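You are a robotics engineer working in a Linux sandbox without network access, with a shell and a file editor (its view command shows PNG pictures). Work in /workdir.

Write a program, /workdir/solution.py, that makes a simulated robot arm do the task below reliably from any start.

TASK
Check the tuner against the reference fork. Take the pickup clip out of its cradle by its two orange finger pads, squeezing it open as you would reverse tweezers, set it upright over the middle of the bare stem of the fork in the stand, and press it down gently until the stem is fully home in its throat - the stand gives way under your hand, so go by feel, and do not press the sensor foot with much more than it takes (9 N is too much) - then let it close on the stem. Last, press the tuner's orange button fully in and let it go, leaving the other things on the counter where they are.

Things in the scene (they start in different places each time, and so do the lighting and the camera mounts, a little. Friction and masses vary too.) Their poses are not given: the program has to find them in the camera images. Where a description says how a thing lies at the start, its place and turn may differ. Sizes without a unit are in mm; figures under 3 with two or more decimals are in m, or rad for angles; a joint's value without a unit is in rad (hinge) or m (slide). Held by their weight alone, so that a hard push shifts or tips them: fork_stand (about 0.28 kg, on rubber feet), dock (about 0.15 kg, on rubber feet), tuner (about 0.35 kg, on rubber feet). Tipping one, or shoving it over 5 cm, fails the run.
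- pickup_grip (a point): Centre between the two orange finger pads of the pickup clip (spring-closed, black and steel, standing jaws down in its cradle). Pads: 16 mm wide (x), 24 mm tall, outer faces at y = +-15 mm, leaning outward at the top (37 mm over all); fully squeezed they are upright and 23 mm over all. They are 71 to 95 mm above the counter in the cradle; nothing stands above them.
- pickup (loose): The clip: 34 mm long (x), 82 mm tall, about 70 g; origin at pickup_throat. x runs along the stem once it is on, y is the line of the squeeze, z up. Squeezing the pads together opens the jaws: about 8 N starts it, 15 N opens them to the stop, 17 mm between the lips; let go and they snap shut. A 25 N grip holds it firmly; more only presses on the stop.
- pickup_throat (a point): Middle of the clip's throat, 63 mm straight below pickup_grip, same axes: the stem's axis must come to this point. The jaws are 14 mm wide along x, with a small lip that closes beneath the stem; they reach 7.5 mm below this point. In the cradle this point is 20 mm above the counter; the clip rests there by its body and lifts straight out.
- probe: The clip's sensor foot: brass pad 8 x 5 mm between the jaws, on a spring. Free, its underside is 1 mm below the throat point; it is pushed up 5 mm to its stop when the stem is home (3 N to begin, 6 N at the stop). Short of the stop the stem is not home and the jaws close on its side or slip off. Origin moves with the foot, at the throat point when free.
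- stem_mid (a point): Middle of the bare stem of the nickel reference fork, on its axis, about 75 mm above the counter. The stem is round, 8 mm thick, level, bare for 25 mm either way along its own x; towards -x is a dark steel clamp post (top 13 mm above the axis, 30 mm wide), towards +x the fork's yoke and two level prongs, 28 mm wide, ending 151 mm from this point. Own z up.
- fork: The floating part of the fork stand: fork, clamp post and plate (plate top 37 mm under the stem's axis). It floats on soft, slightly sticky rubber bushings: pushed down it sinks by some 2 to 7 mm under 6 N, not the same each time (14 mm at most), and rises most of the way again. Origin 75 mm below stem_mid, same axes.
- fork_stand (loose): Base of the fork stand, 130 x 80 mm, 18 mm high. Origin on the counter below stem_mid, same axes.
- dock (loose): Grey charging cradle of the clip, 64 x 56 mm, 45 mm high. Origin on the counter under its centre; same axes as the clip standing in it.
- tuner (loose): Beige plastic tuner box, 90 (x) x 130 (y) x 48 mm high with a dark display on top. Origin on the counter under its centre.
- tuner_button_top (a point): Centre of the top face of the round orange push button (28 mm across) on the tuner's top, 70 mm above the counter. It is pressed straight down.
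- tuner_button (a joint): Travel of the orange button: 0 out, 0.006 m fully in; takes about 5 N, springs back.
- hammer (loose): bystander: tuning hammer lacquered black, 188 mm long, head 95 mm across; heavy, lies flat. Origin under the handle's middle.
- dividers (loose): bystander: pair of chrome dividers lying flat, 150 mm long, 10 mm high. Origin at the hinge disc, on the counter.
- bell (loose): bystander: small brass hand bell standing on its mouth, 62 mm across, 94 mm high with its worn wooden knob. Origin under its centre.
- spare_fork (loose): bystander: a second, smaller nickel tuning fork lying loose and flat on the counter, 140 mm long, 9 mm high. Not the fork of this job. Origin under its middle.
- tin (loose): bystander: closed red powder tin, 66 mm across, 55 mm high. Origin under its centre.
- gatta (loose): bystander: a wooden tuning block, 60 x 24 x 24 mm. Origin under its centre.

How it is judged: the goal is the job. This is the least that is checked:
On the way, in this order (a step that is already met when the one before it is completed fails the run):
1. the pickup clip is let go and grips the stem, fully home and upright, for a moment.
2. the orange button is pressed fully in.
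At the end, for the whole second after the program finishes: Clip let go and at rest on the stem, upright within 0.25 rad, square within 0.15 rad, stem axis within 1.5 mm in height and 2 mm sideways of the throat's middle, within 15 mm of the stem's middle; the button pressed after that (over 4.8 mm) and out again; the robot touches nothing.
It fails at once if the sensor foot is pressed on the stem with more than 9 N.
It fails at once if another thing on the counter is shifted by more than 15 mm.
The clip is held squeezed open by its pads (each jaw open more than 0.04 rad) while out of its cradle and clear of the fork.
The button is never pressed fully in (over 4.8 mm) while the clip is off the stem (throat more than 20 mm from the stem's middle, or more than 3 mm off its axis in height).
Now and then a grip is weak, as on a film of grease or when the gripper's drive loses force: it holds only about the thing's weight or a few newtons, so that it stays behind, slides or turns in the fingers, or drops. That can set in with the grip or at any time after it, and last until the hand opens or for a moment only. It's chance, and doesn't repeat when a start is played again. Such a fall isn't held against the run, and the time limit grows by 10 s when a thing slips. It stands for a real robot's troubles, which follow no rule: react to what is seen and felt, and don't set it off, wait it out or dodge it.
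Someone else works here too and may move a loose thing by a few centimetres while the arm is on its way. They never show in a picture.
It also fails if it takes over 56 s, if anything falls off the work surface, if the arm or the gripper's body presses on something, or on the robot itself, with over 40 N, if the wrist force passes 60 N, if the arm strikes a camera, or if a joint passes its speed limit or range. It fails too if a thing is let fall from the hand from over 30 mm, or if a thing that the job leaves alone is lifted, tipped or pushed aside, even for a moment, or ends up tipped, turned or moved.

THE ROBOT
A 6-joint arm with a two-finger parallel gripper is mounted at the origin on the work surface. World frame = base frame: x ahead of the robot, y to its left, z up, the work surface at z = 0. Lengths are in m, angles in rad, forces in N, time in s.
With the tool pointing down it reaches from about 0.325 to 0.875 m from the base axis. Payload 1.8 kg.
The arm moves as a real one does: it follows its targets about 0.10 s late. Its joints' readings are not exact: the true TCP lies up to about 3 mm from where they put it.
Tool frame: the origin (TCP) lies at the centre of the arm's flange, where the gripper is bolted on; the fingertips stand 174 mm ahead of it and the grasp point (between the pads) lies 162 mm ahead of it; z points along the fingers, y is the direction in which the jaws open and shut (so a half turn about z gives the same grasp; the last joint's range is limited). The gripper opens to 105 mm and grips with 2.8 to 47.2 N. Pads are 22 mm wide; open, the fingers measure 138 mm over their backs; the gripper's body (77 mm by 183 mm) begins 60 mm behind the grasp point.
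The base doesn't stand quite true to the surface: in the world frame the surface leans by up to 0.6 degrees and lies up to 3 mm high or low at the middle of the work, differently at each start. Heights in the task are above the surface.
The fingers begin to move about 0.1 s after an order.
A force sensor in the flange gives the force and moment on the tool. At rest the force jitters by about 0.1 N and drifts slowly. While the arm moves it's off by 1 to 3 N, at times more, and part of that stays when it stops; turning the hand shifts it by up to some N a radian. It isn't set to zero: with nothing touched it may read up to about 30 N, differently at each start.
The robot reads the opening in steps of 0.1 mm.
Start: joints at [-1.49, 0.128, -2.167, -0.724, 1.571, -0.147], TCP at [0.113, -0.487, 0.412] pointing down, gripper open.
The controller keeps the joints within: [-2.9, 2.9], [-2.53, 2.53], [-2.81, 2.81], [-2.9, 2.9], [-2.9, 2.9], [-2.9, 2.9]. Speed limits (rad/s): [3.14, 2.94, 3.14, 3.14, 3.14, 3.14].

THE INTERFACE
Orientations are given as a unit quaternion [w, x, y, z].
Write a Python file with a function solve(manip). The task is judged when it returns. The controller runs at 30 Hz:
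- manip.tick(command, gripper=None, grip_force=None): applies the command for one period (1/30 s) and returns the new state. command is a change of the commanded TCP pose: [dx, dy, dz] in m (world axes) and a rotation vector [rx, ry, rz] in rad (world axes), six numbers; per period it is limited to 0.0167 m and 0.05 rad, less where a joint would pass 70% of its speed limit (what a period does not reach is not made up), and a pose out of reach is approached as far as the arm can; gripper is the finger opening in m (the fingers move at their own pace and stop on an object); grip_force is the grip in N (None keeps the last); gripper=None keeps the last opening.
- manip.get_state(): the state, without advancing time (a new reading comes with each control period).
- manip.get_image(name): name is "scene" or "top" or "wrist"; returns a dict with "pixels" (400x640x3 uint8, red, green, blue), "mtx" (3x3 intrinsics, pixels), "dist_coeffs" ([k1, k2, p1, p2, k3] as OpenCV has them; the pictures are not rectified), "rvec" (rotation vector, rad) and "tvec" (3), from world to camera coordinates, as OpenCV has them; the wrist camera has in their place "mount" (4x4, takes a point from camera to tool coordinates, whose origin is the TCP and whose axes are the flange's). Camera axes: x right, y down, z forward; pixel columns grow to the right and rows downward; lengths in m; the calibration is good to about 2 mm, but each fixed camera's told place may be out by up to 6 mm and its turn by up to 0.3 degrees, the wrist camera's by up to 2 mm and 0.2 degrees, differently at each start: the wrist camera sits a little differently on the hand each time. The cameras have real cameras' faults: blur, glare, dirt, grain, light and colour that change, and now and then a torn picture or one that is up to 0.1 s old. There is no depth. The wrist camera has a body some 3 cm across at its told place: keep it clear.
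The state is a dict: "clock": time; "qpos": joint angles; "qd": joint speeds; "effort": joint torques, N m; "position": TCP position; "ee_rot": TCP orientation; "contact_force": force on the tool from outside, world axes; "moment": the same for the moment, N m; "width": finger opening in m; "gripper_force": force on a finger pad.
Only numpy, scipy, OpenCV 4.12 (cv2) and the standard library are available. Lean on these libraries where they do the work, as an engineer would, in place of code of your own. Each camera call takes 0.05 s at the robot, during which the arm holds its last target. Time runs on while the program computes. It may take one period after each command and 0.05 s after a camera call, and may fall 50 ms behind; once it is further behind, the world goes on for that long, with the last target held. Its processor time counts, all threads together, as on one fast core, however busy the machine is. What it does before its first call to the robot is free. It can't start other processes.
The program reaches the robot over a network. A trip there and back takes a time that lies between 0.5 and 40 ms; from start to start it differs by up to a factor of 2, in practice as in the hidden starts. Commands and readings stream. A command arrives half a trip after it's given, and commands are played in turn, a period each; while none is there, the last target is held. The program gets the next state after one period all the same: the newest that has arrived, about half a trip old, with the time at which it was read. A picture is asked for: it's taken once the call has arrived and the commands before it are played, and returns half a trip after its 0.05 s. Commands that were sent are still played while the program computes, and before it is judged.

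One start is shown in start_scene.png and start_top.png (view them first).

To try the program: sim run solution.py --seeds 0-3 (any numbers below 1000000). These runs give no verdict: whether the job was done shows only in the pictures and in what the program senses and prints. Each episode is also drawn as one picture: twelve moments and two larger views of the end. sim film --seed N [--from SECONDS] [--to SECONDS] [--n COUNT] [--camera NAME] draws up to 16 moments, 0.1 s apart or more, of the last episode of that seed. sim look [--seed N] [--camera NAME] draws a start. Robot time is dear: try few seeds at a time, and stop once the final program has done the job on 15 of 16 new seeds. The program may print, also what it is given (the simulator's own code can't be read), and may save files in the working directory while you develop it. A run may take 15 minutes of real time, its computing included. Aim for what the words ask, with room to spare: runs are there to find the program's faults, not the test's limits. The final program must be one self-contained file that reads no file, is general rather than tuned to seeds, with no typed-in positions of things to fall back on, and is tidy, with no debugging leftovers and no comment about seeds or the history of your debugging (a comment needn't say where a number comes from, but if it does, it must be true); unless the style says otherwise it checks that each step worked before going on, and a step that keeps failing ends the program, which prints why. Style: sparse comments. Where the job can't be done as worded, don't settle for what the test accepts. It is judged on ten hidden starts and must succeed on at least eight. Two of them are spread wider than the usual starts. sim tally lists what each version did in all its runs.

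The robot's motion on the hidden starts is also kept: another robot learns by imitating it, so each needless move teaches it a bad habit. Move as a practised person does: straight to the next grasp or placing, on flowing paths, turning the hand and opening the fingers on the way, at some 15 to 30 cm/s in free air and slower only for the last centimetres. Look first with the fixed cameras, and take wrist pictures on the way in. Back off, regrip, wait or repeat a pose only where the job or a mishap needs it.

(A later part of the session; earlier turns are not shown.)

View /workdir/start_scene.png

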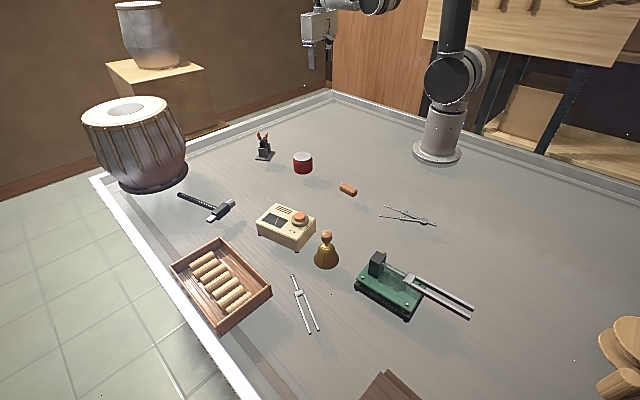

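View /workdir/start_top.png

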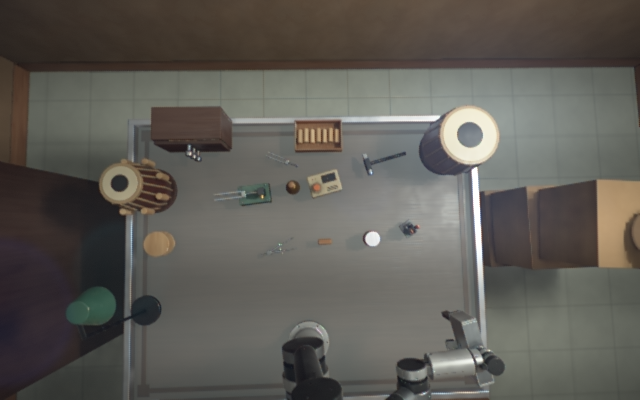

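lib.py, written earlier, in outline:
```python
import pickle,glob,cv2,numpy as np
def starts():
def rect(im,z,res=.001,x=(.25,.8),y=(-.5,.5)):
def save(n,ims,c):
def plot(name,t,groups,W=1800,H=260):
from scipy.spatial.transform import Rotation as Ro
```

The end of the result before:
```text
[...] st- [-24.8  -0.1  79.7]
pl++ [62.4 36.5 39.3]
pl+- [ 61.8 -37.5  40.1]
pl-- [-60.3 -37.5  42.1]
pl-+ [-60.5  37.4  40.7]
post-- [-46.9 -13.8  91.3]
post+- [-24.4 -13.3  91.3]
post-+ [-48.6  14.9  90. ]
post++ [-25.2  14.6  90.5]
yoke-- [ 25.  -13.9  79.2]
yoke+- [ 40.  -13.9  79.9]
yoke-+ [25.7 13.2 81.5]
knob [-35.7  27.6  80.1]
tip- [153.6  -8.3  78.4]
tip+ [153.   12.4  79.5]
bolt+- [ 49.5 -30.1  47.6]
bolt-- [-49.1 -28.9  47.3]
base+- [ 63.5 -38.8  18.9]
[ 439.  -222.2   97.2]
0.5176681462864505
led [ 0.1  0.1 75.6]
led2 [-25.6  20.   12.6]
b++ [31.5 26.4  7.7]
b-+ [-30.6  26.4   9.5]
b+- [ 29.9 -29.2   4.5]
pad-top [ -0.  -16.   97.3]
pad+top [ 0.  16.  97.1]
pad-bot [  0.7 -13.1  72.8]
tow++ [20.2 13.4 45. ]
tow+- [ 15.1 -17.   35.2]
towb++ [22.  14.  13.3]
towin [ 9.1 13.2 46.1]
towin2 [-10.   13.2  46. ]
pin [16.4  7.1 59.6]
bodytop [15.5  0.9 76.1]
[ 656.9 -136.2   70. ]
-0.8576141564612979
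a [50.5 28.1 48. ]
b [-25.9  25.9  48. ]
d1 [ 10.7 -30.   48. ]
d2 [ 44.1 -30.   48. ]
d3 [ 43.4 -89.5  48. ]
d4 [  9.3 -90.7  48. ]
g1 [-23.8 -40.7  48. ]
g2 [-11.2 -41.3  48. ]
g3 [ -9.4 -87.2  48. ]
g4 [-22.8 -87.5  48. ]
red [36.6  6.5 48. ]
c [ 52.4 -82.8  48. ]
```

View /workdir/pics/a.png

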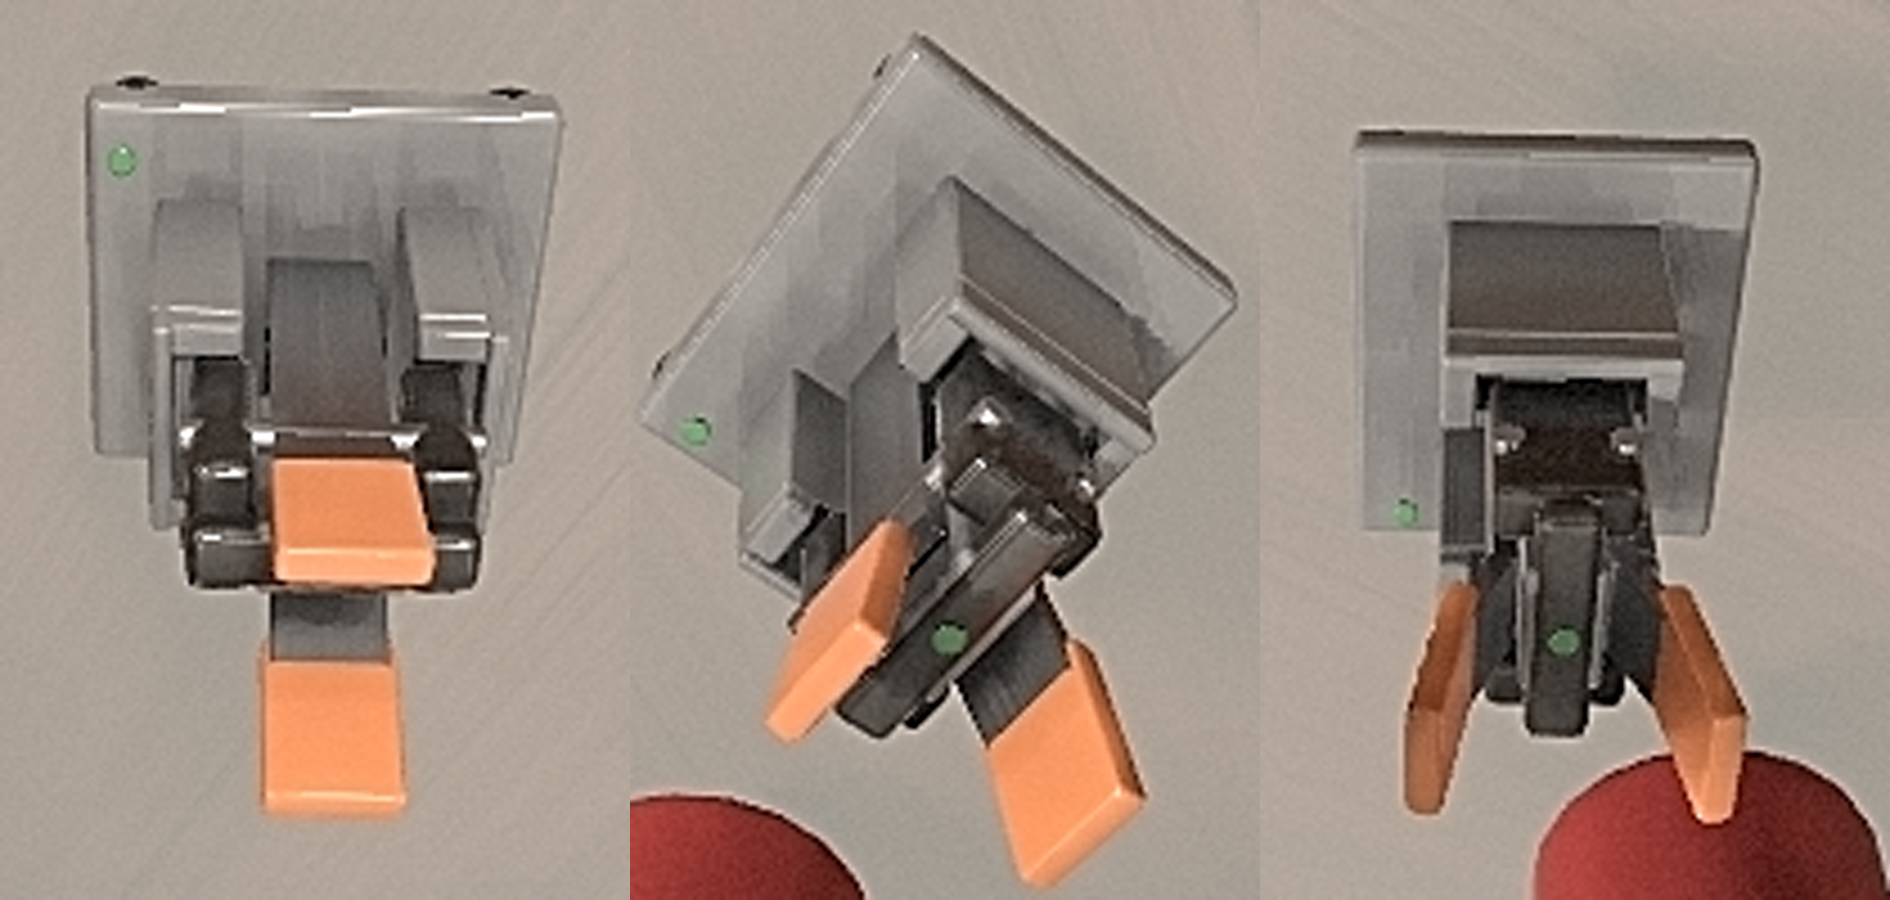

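```bash
cd /workdir; cat > probe2.py <<'E'
import numpy as np, pickle
from scipy.spatial.transform import Rotation as Ro
def rot(s): q=s['ee_rot']; return Ro.from_quat([q[1],q[2],q[3],q[0]])
def down(y,t=0): return Ro.from_euler('z',y)*Ro.from_euler('x',np.pi)*Ro.from_euler('y',t)
def solve(m):
    s=m.get_state(); C=[s['position'].copy(),rot(s)]; log=[]; pics=[]
    def tk(d=(0,0,0),**k):
        C[0]=C[0]+d; s=m.tick(np.r_[d,0,0,0],**k); log.append((C[0].copy(),s)); return s
    def wait(n,**k):
        for i in range(n): tk(**k)
    def go(g,R,T=None,w=12,**k):
        p=np.array(g)-R.apply([0,0,.162]); p0,R0=C; rv=(R*R0.inv()).as_rotvec()
        T=T or max(np.linalg.norm(p-p0)/.2,np.linalg.norm(rv)/.7,.7); n=int(T*30); a0=0
        for i in range(1,n+1):
            u=i/n; a=u**3*(10-15*u+6*u*u)
            s=m.tick(np.r_[(p-p0)*(a-a0),rv*(a-a0)],**k); a0=a; log.append((p0+(p-p0)*a,s))
        C[:]=p,R
        wait(w)
    def pic(tag):
        for n in ('wrist','scene'):
            im=m.get_image(n); im['s']=m.get_state(); im['tag']=tag; pics.append(im)
    d=np.array([.439,-.2222,0.002]); y=.518; Z=np.array([0,0,1.])
    go(d+Z*.13,down(y),gripper=.06); pic('a')
    go(d+Z*.085,down(y)); pic('b')
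    wait(35,gripper=0.0,grip_force=28); pic('c')
    go(d+Z*.19,down(y)); pic('d')
    d=np.array([.5241,.1737,0.0025]); y=1.021
    go(d+Z*.19,down(y)); pic('e')
    go(d+Z*.156,down(y),w=25); pic('f')
    f0=np.mean([s['contact_force'][2] for c,s in log[-10:]])
    for i in range(220):
        tk((0,0,-.005/30))
        if np.mean([s['contact_force'][2] for c,s in log[-3:]])-f0>7.2: break
    wait(30); pic('g')
    wait(25,gripper=.06); pic('h')
    go(d+Z*.19,down(y)); pic('i')
    d=np.array([.657,-.1362,0.002])
    go(d+Z*.19,down(y)); go(d+Z*.095,down(y),gripper=0); pic('j')
    f0=np.mean([s['contact_force'][2] for c,s in log[-5:]])
    for i in range(100):
        tk((0,0,-.012/30))
        if np.mean([s['contact_force'][2] for c,s in log[-2:]])-f0>10: break
    wait(10); pic('k')
    go(d+Z*.12,down(y))
    pickle.dump((log,pics),open('d/trial.pkl','wb'))
E
sim run probe2.py --seeds 0; python3 -c "
from lib import *
log,p=pickle.load(open('d/trial.pkl','rb'))
print([(i['tag'],round(i['s']['clock'],2),i['s']['width']) for i in p[::2]])
save('a',[cv2.resize(i['pixels'][130:360,260:450],None,fx=2.5,fy=2.5,interpolation=cv2.INTER_CUBIC) for i in p[::2]],4)
g=lambda k:np.array([s[k] for c,s in log]); c=np.array([c for c,s in log])
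plot('b',g('clock'),[('pos',g('position')),('err mm',np.clip((g('position')-c)*1e3,-3,3)),('F',g('contact_force')-g('contact_force')[0]),('Fz',g('contact_force')[:,2]),('w',g('width')*1e3),('gf',g('gripper_force'))])
"
```

View /workdir/pics/a.png

View /workdir/pics/b.png

```text
seed 0: ran (27.23 s)
  peaks (forces smoothed over 0.04 s; joint_speed as a share of its limit): {'wrist_N': 17.25, 'joint_speed': 0.33}
seed 0 drawn, picture: /workdir/pics/film_16_0.png
1 run
[('a', 3.12, 0.05994), ('b', 4.4, 0.05994), ('c', 5.75, 0.022496), ('d', 7.04, 0.022496), ('e', 9.62, 0.022496), ('f', 11.34, 0.022496), ('g', 16.69, 0.022496), ('h', 17.71, 0.05994), ('i', 19.0, 0.05994), ('j', 22.34, 0.00044399999999999995), ('k', 24.7, 0.00044399999999999995)]
```

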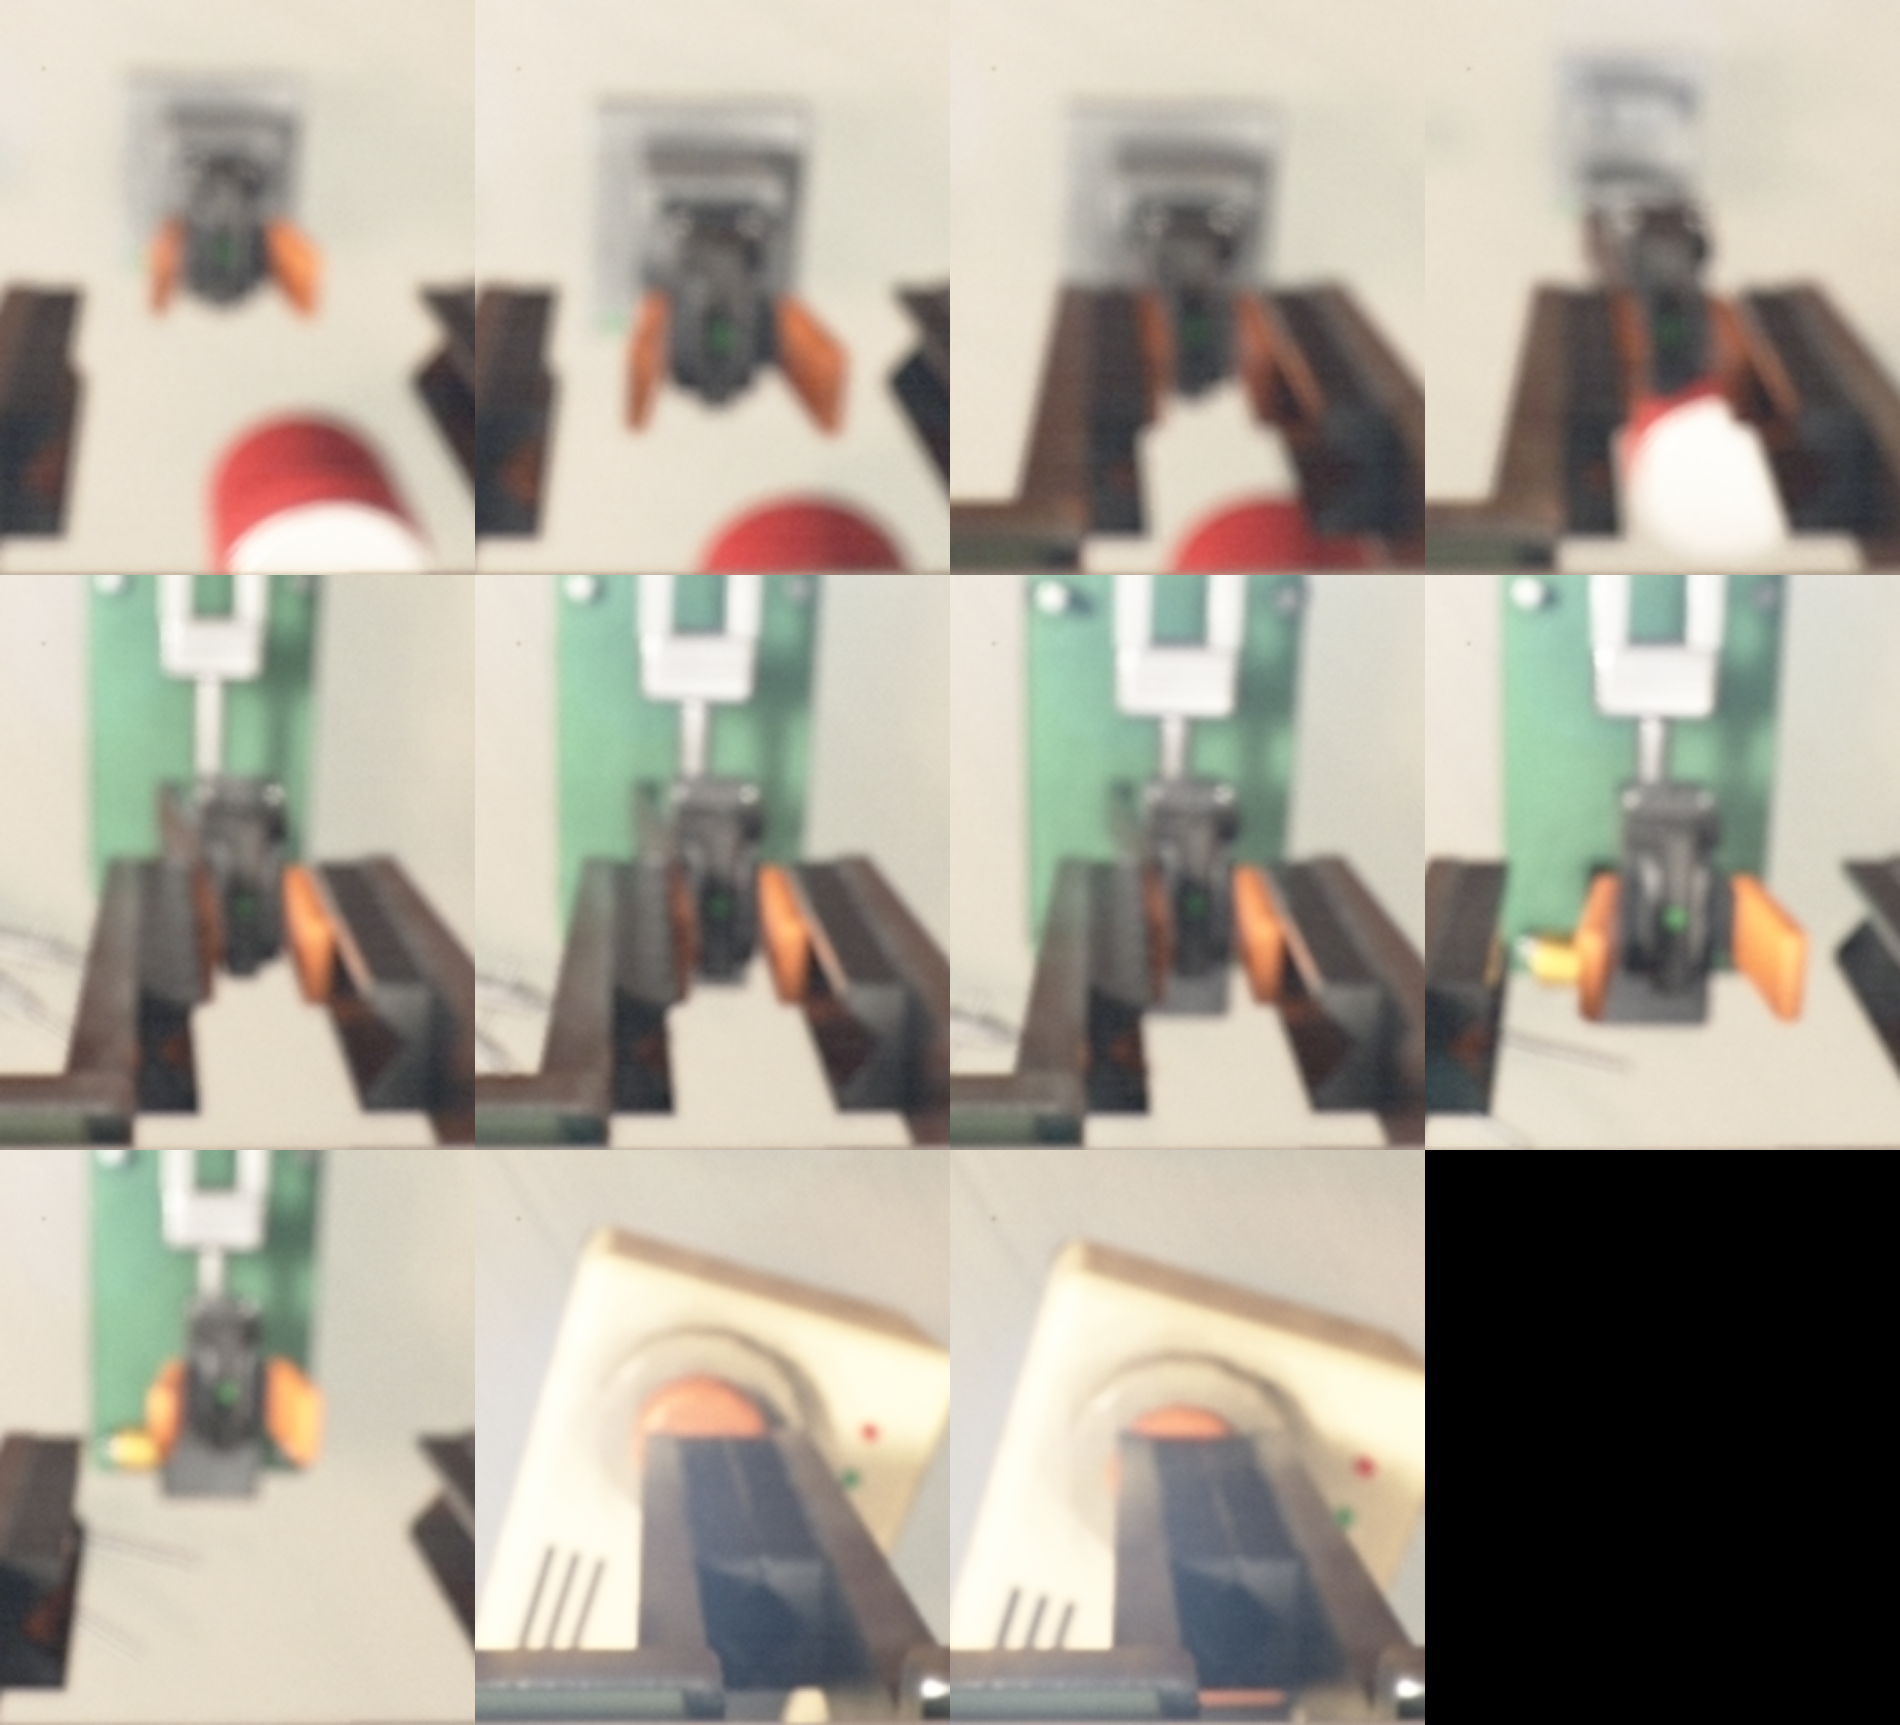

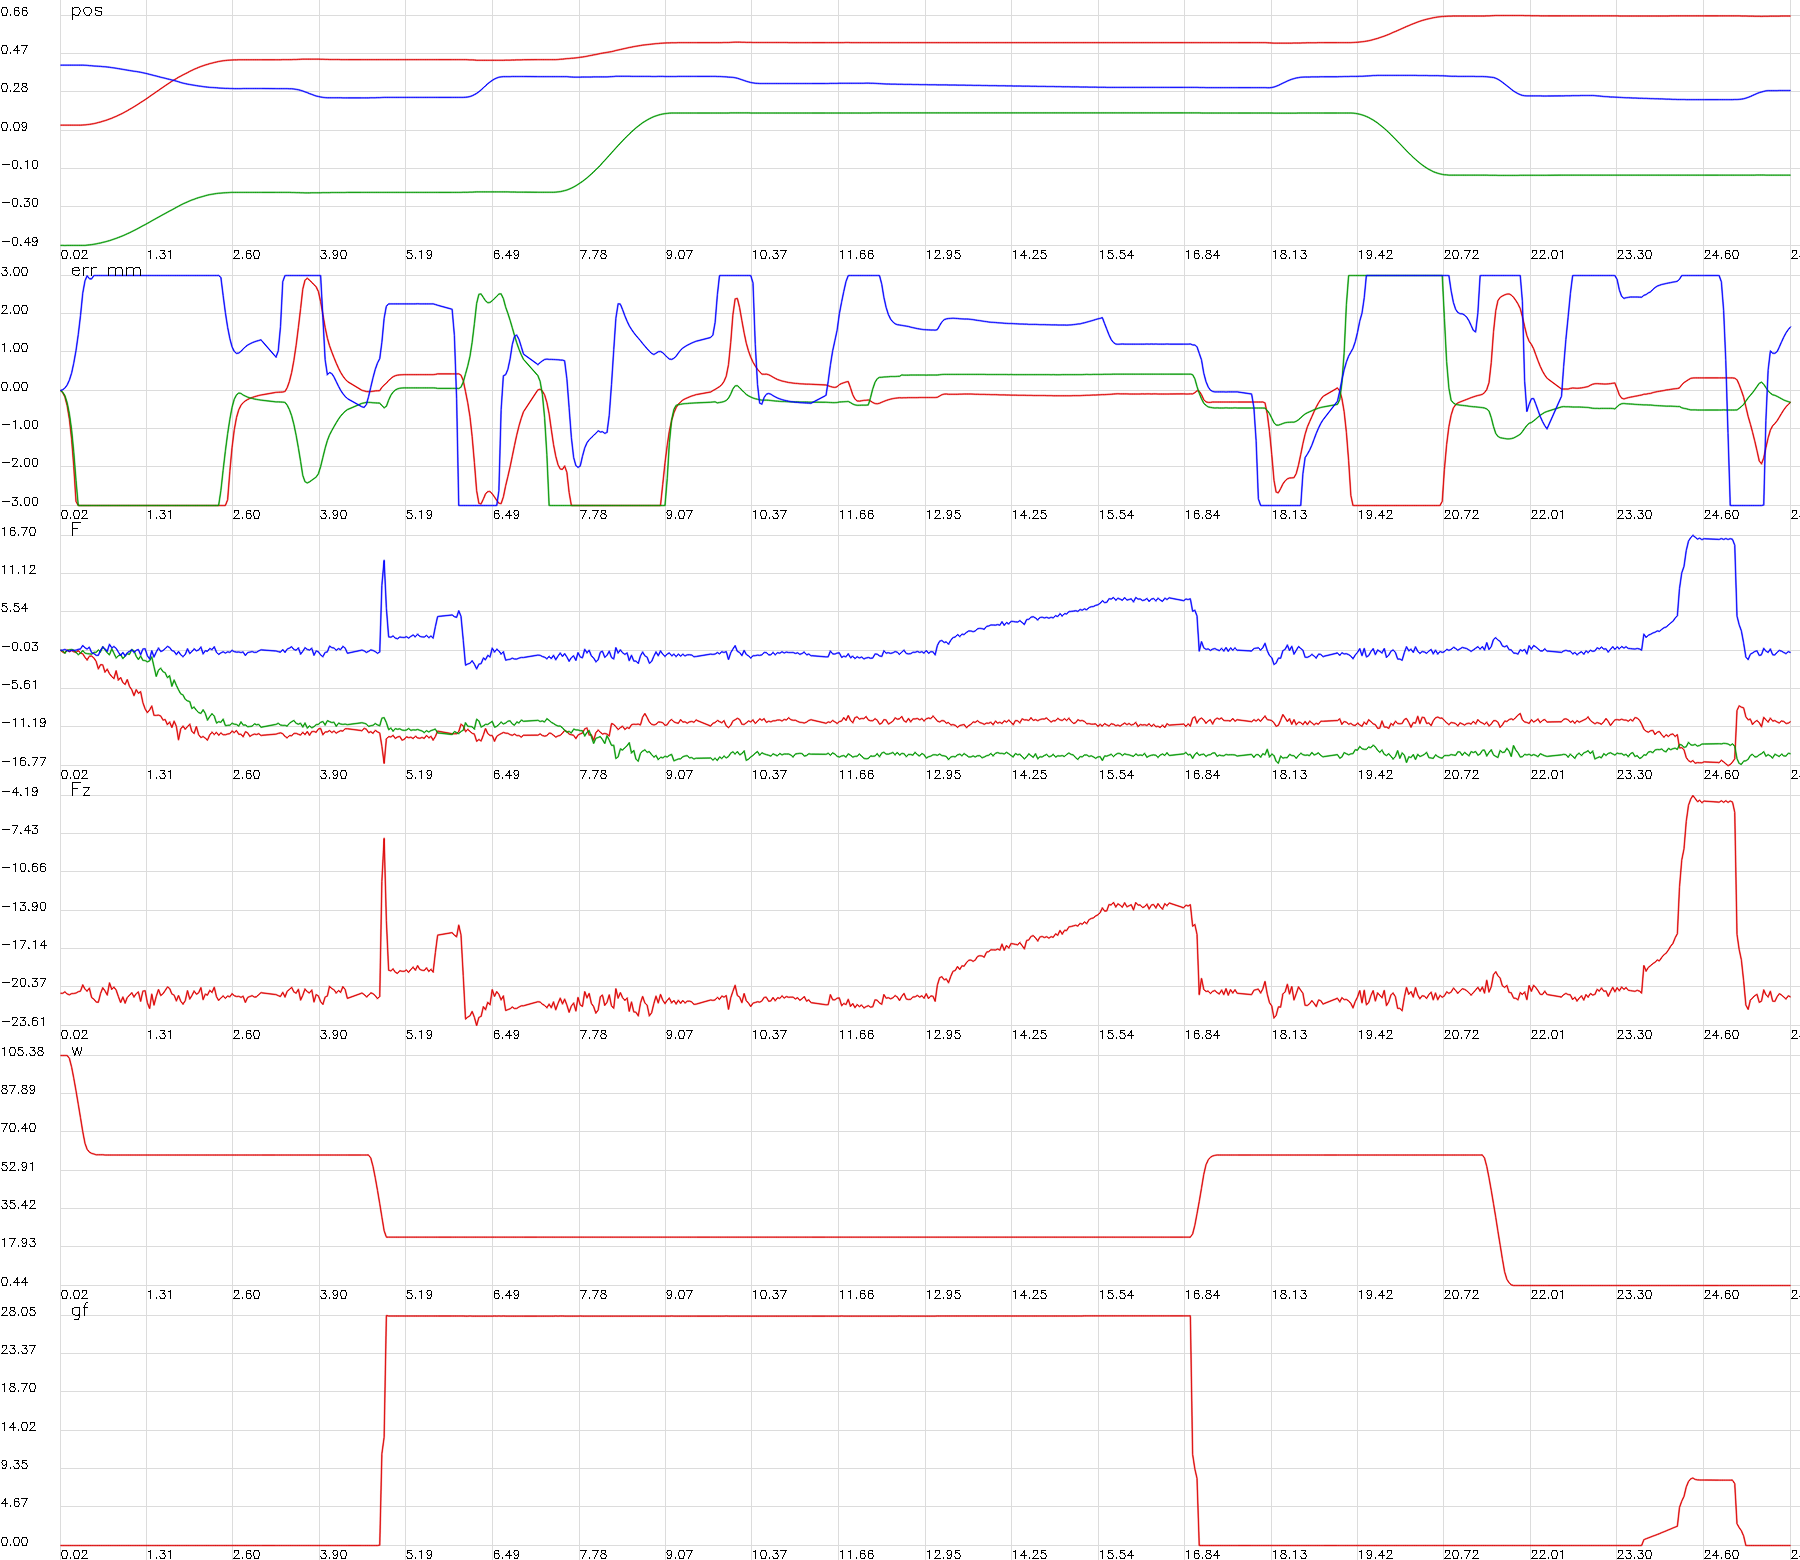

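```bash
cd /workdir; python3 -c "
from lib import *
log,p=pickle.load(open('d/trial.pkl','rb'))
log=[l for l in log if 10<l[1]['clock']<17.8]
g=lambda k:np.array([s[k] for c,s in log]); c=np.array([c for c,s in log])
plot('b',g('clock'),[('z',(np.c_[g('position')[:,2],c[:,2]]-.162-.063)*1e3),('F',g('contact_force')-g('contact_force')[40]),('M',g('moment')-g('moment')[40]),('qd',g('qd').clip(-.03,.03))],H=380)
for c,s in log[-32:-12]: print(s['clock'],s['width'],s['gripper_force'],s['contact_force'][2],s['position'][2])
save('a',[cv2.resize(i['pixels'][120:320,320:480],None,fx=4,fy=4,interpolation=cv2.INTER_CUBIC) for i in (p[9],p[13],p[17])],3)
"; sim film --seed 0 --from 9.6 --to 19 --n 4 --camera wrist
```

View /workdir/pics/b.png

View /workdir/pics/a.png

View /workdir/pics/part_3_0.png

```text
16.4 0.022496 27.993210554122925 -13.694200745634738 0.30087658332809053
16.4333 0.022496 27.993242740631104 -13.32475436576232 0.30087421571219636
16.4667 0.022496 27.99327313899994 -13.591252918769598 0.30087515949674015
16.5 0.022496 27.993255257606506 -13.786778833411788 0.3008746899388677
16.5333 0.022496 27.993276715278625 -13.340232093426561 0.3008744013932321
16.5667 0.022496 27.993272244930267 -13.48960263405447 0.30087654337444697
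16.6 0.022496 27.993212342262268 -13.270438903096377 0.30087458168092673
16.8167 0.022496 27.993358969688416 -13.67739430872443 0.30087551039219373
16.85 0.022496 27.9932963848114 -13.458456094374037 0.3008744498761731
16.8833 0.022496 27.99327939748764 -13.516041326657518 0.3008744463309512
16.9167 0.022496 27.993347346782684 -13.416801697011955 0.300876942869176
16.95 0.023975999999999997 11.101023852825165 -15.223076114598197 0.30085414037556424
16.9833 0.027971999999999997 9.315577136585489 -15.08289446063008 0.3008481940359994
17.0167 0.033152 8.18210054885185 -15.92094648246951 0.3008049623154304
17.05 0.038776 0.0 -21.004635258025953 0.3006329431905642
17.0833 0.044843999999999995 0.0 -19.635988559476658 0.30046428144284765
17.1167 0.051059999999999994 0.0 -20.55099773327983 0.30011765200329166
17.15 0.055499999999999994 0.0 -20.746949800788954 0.29989592248705793
17.1833 0.05772 0.0 -20.711066434598106 0.29975661115572666
17.2167 0.058904 0.0 -20.90967394698697 0.29967364235469485
picture: /workdir/pics/part_3_0.png
```

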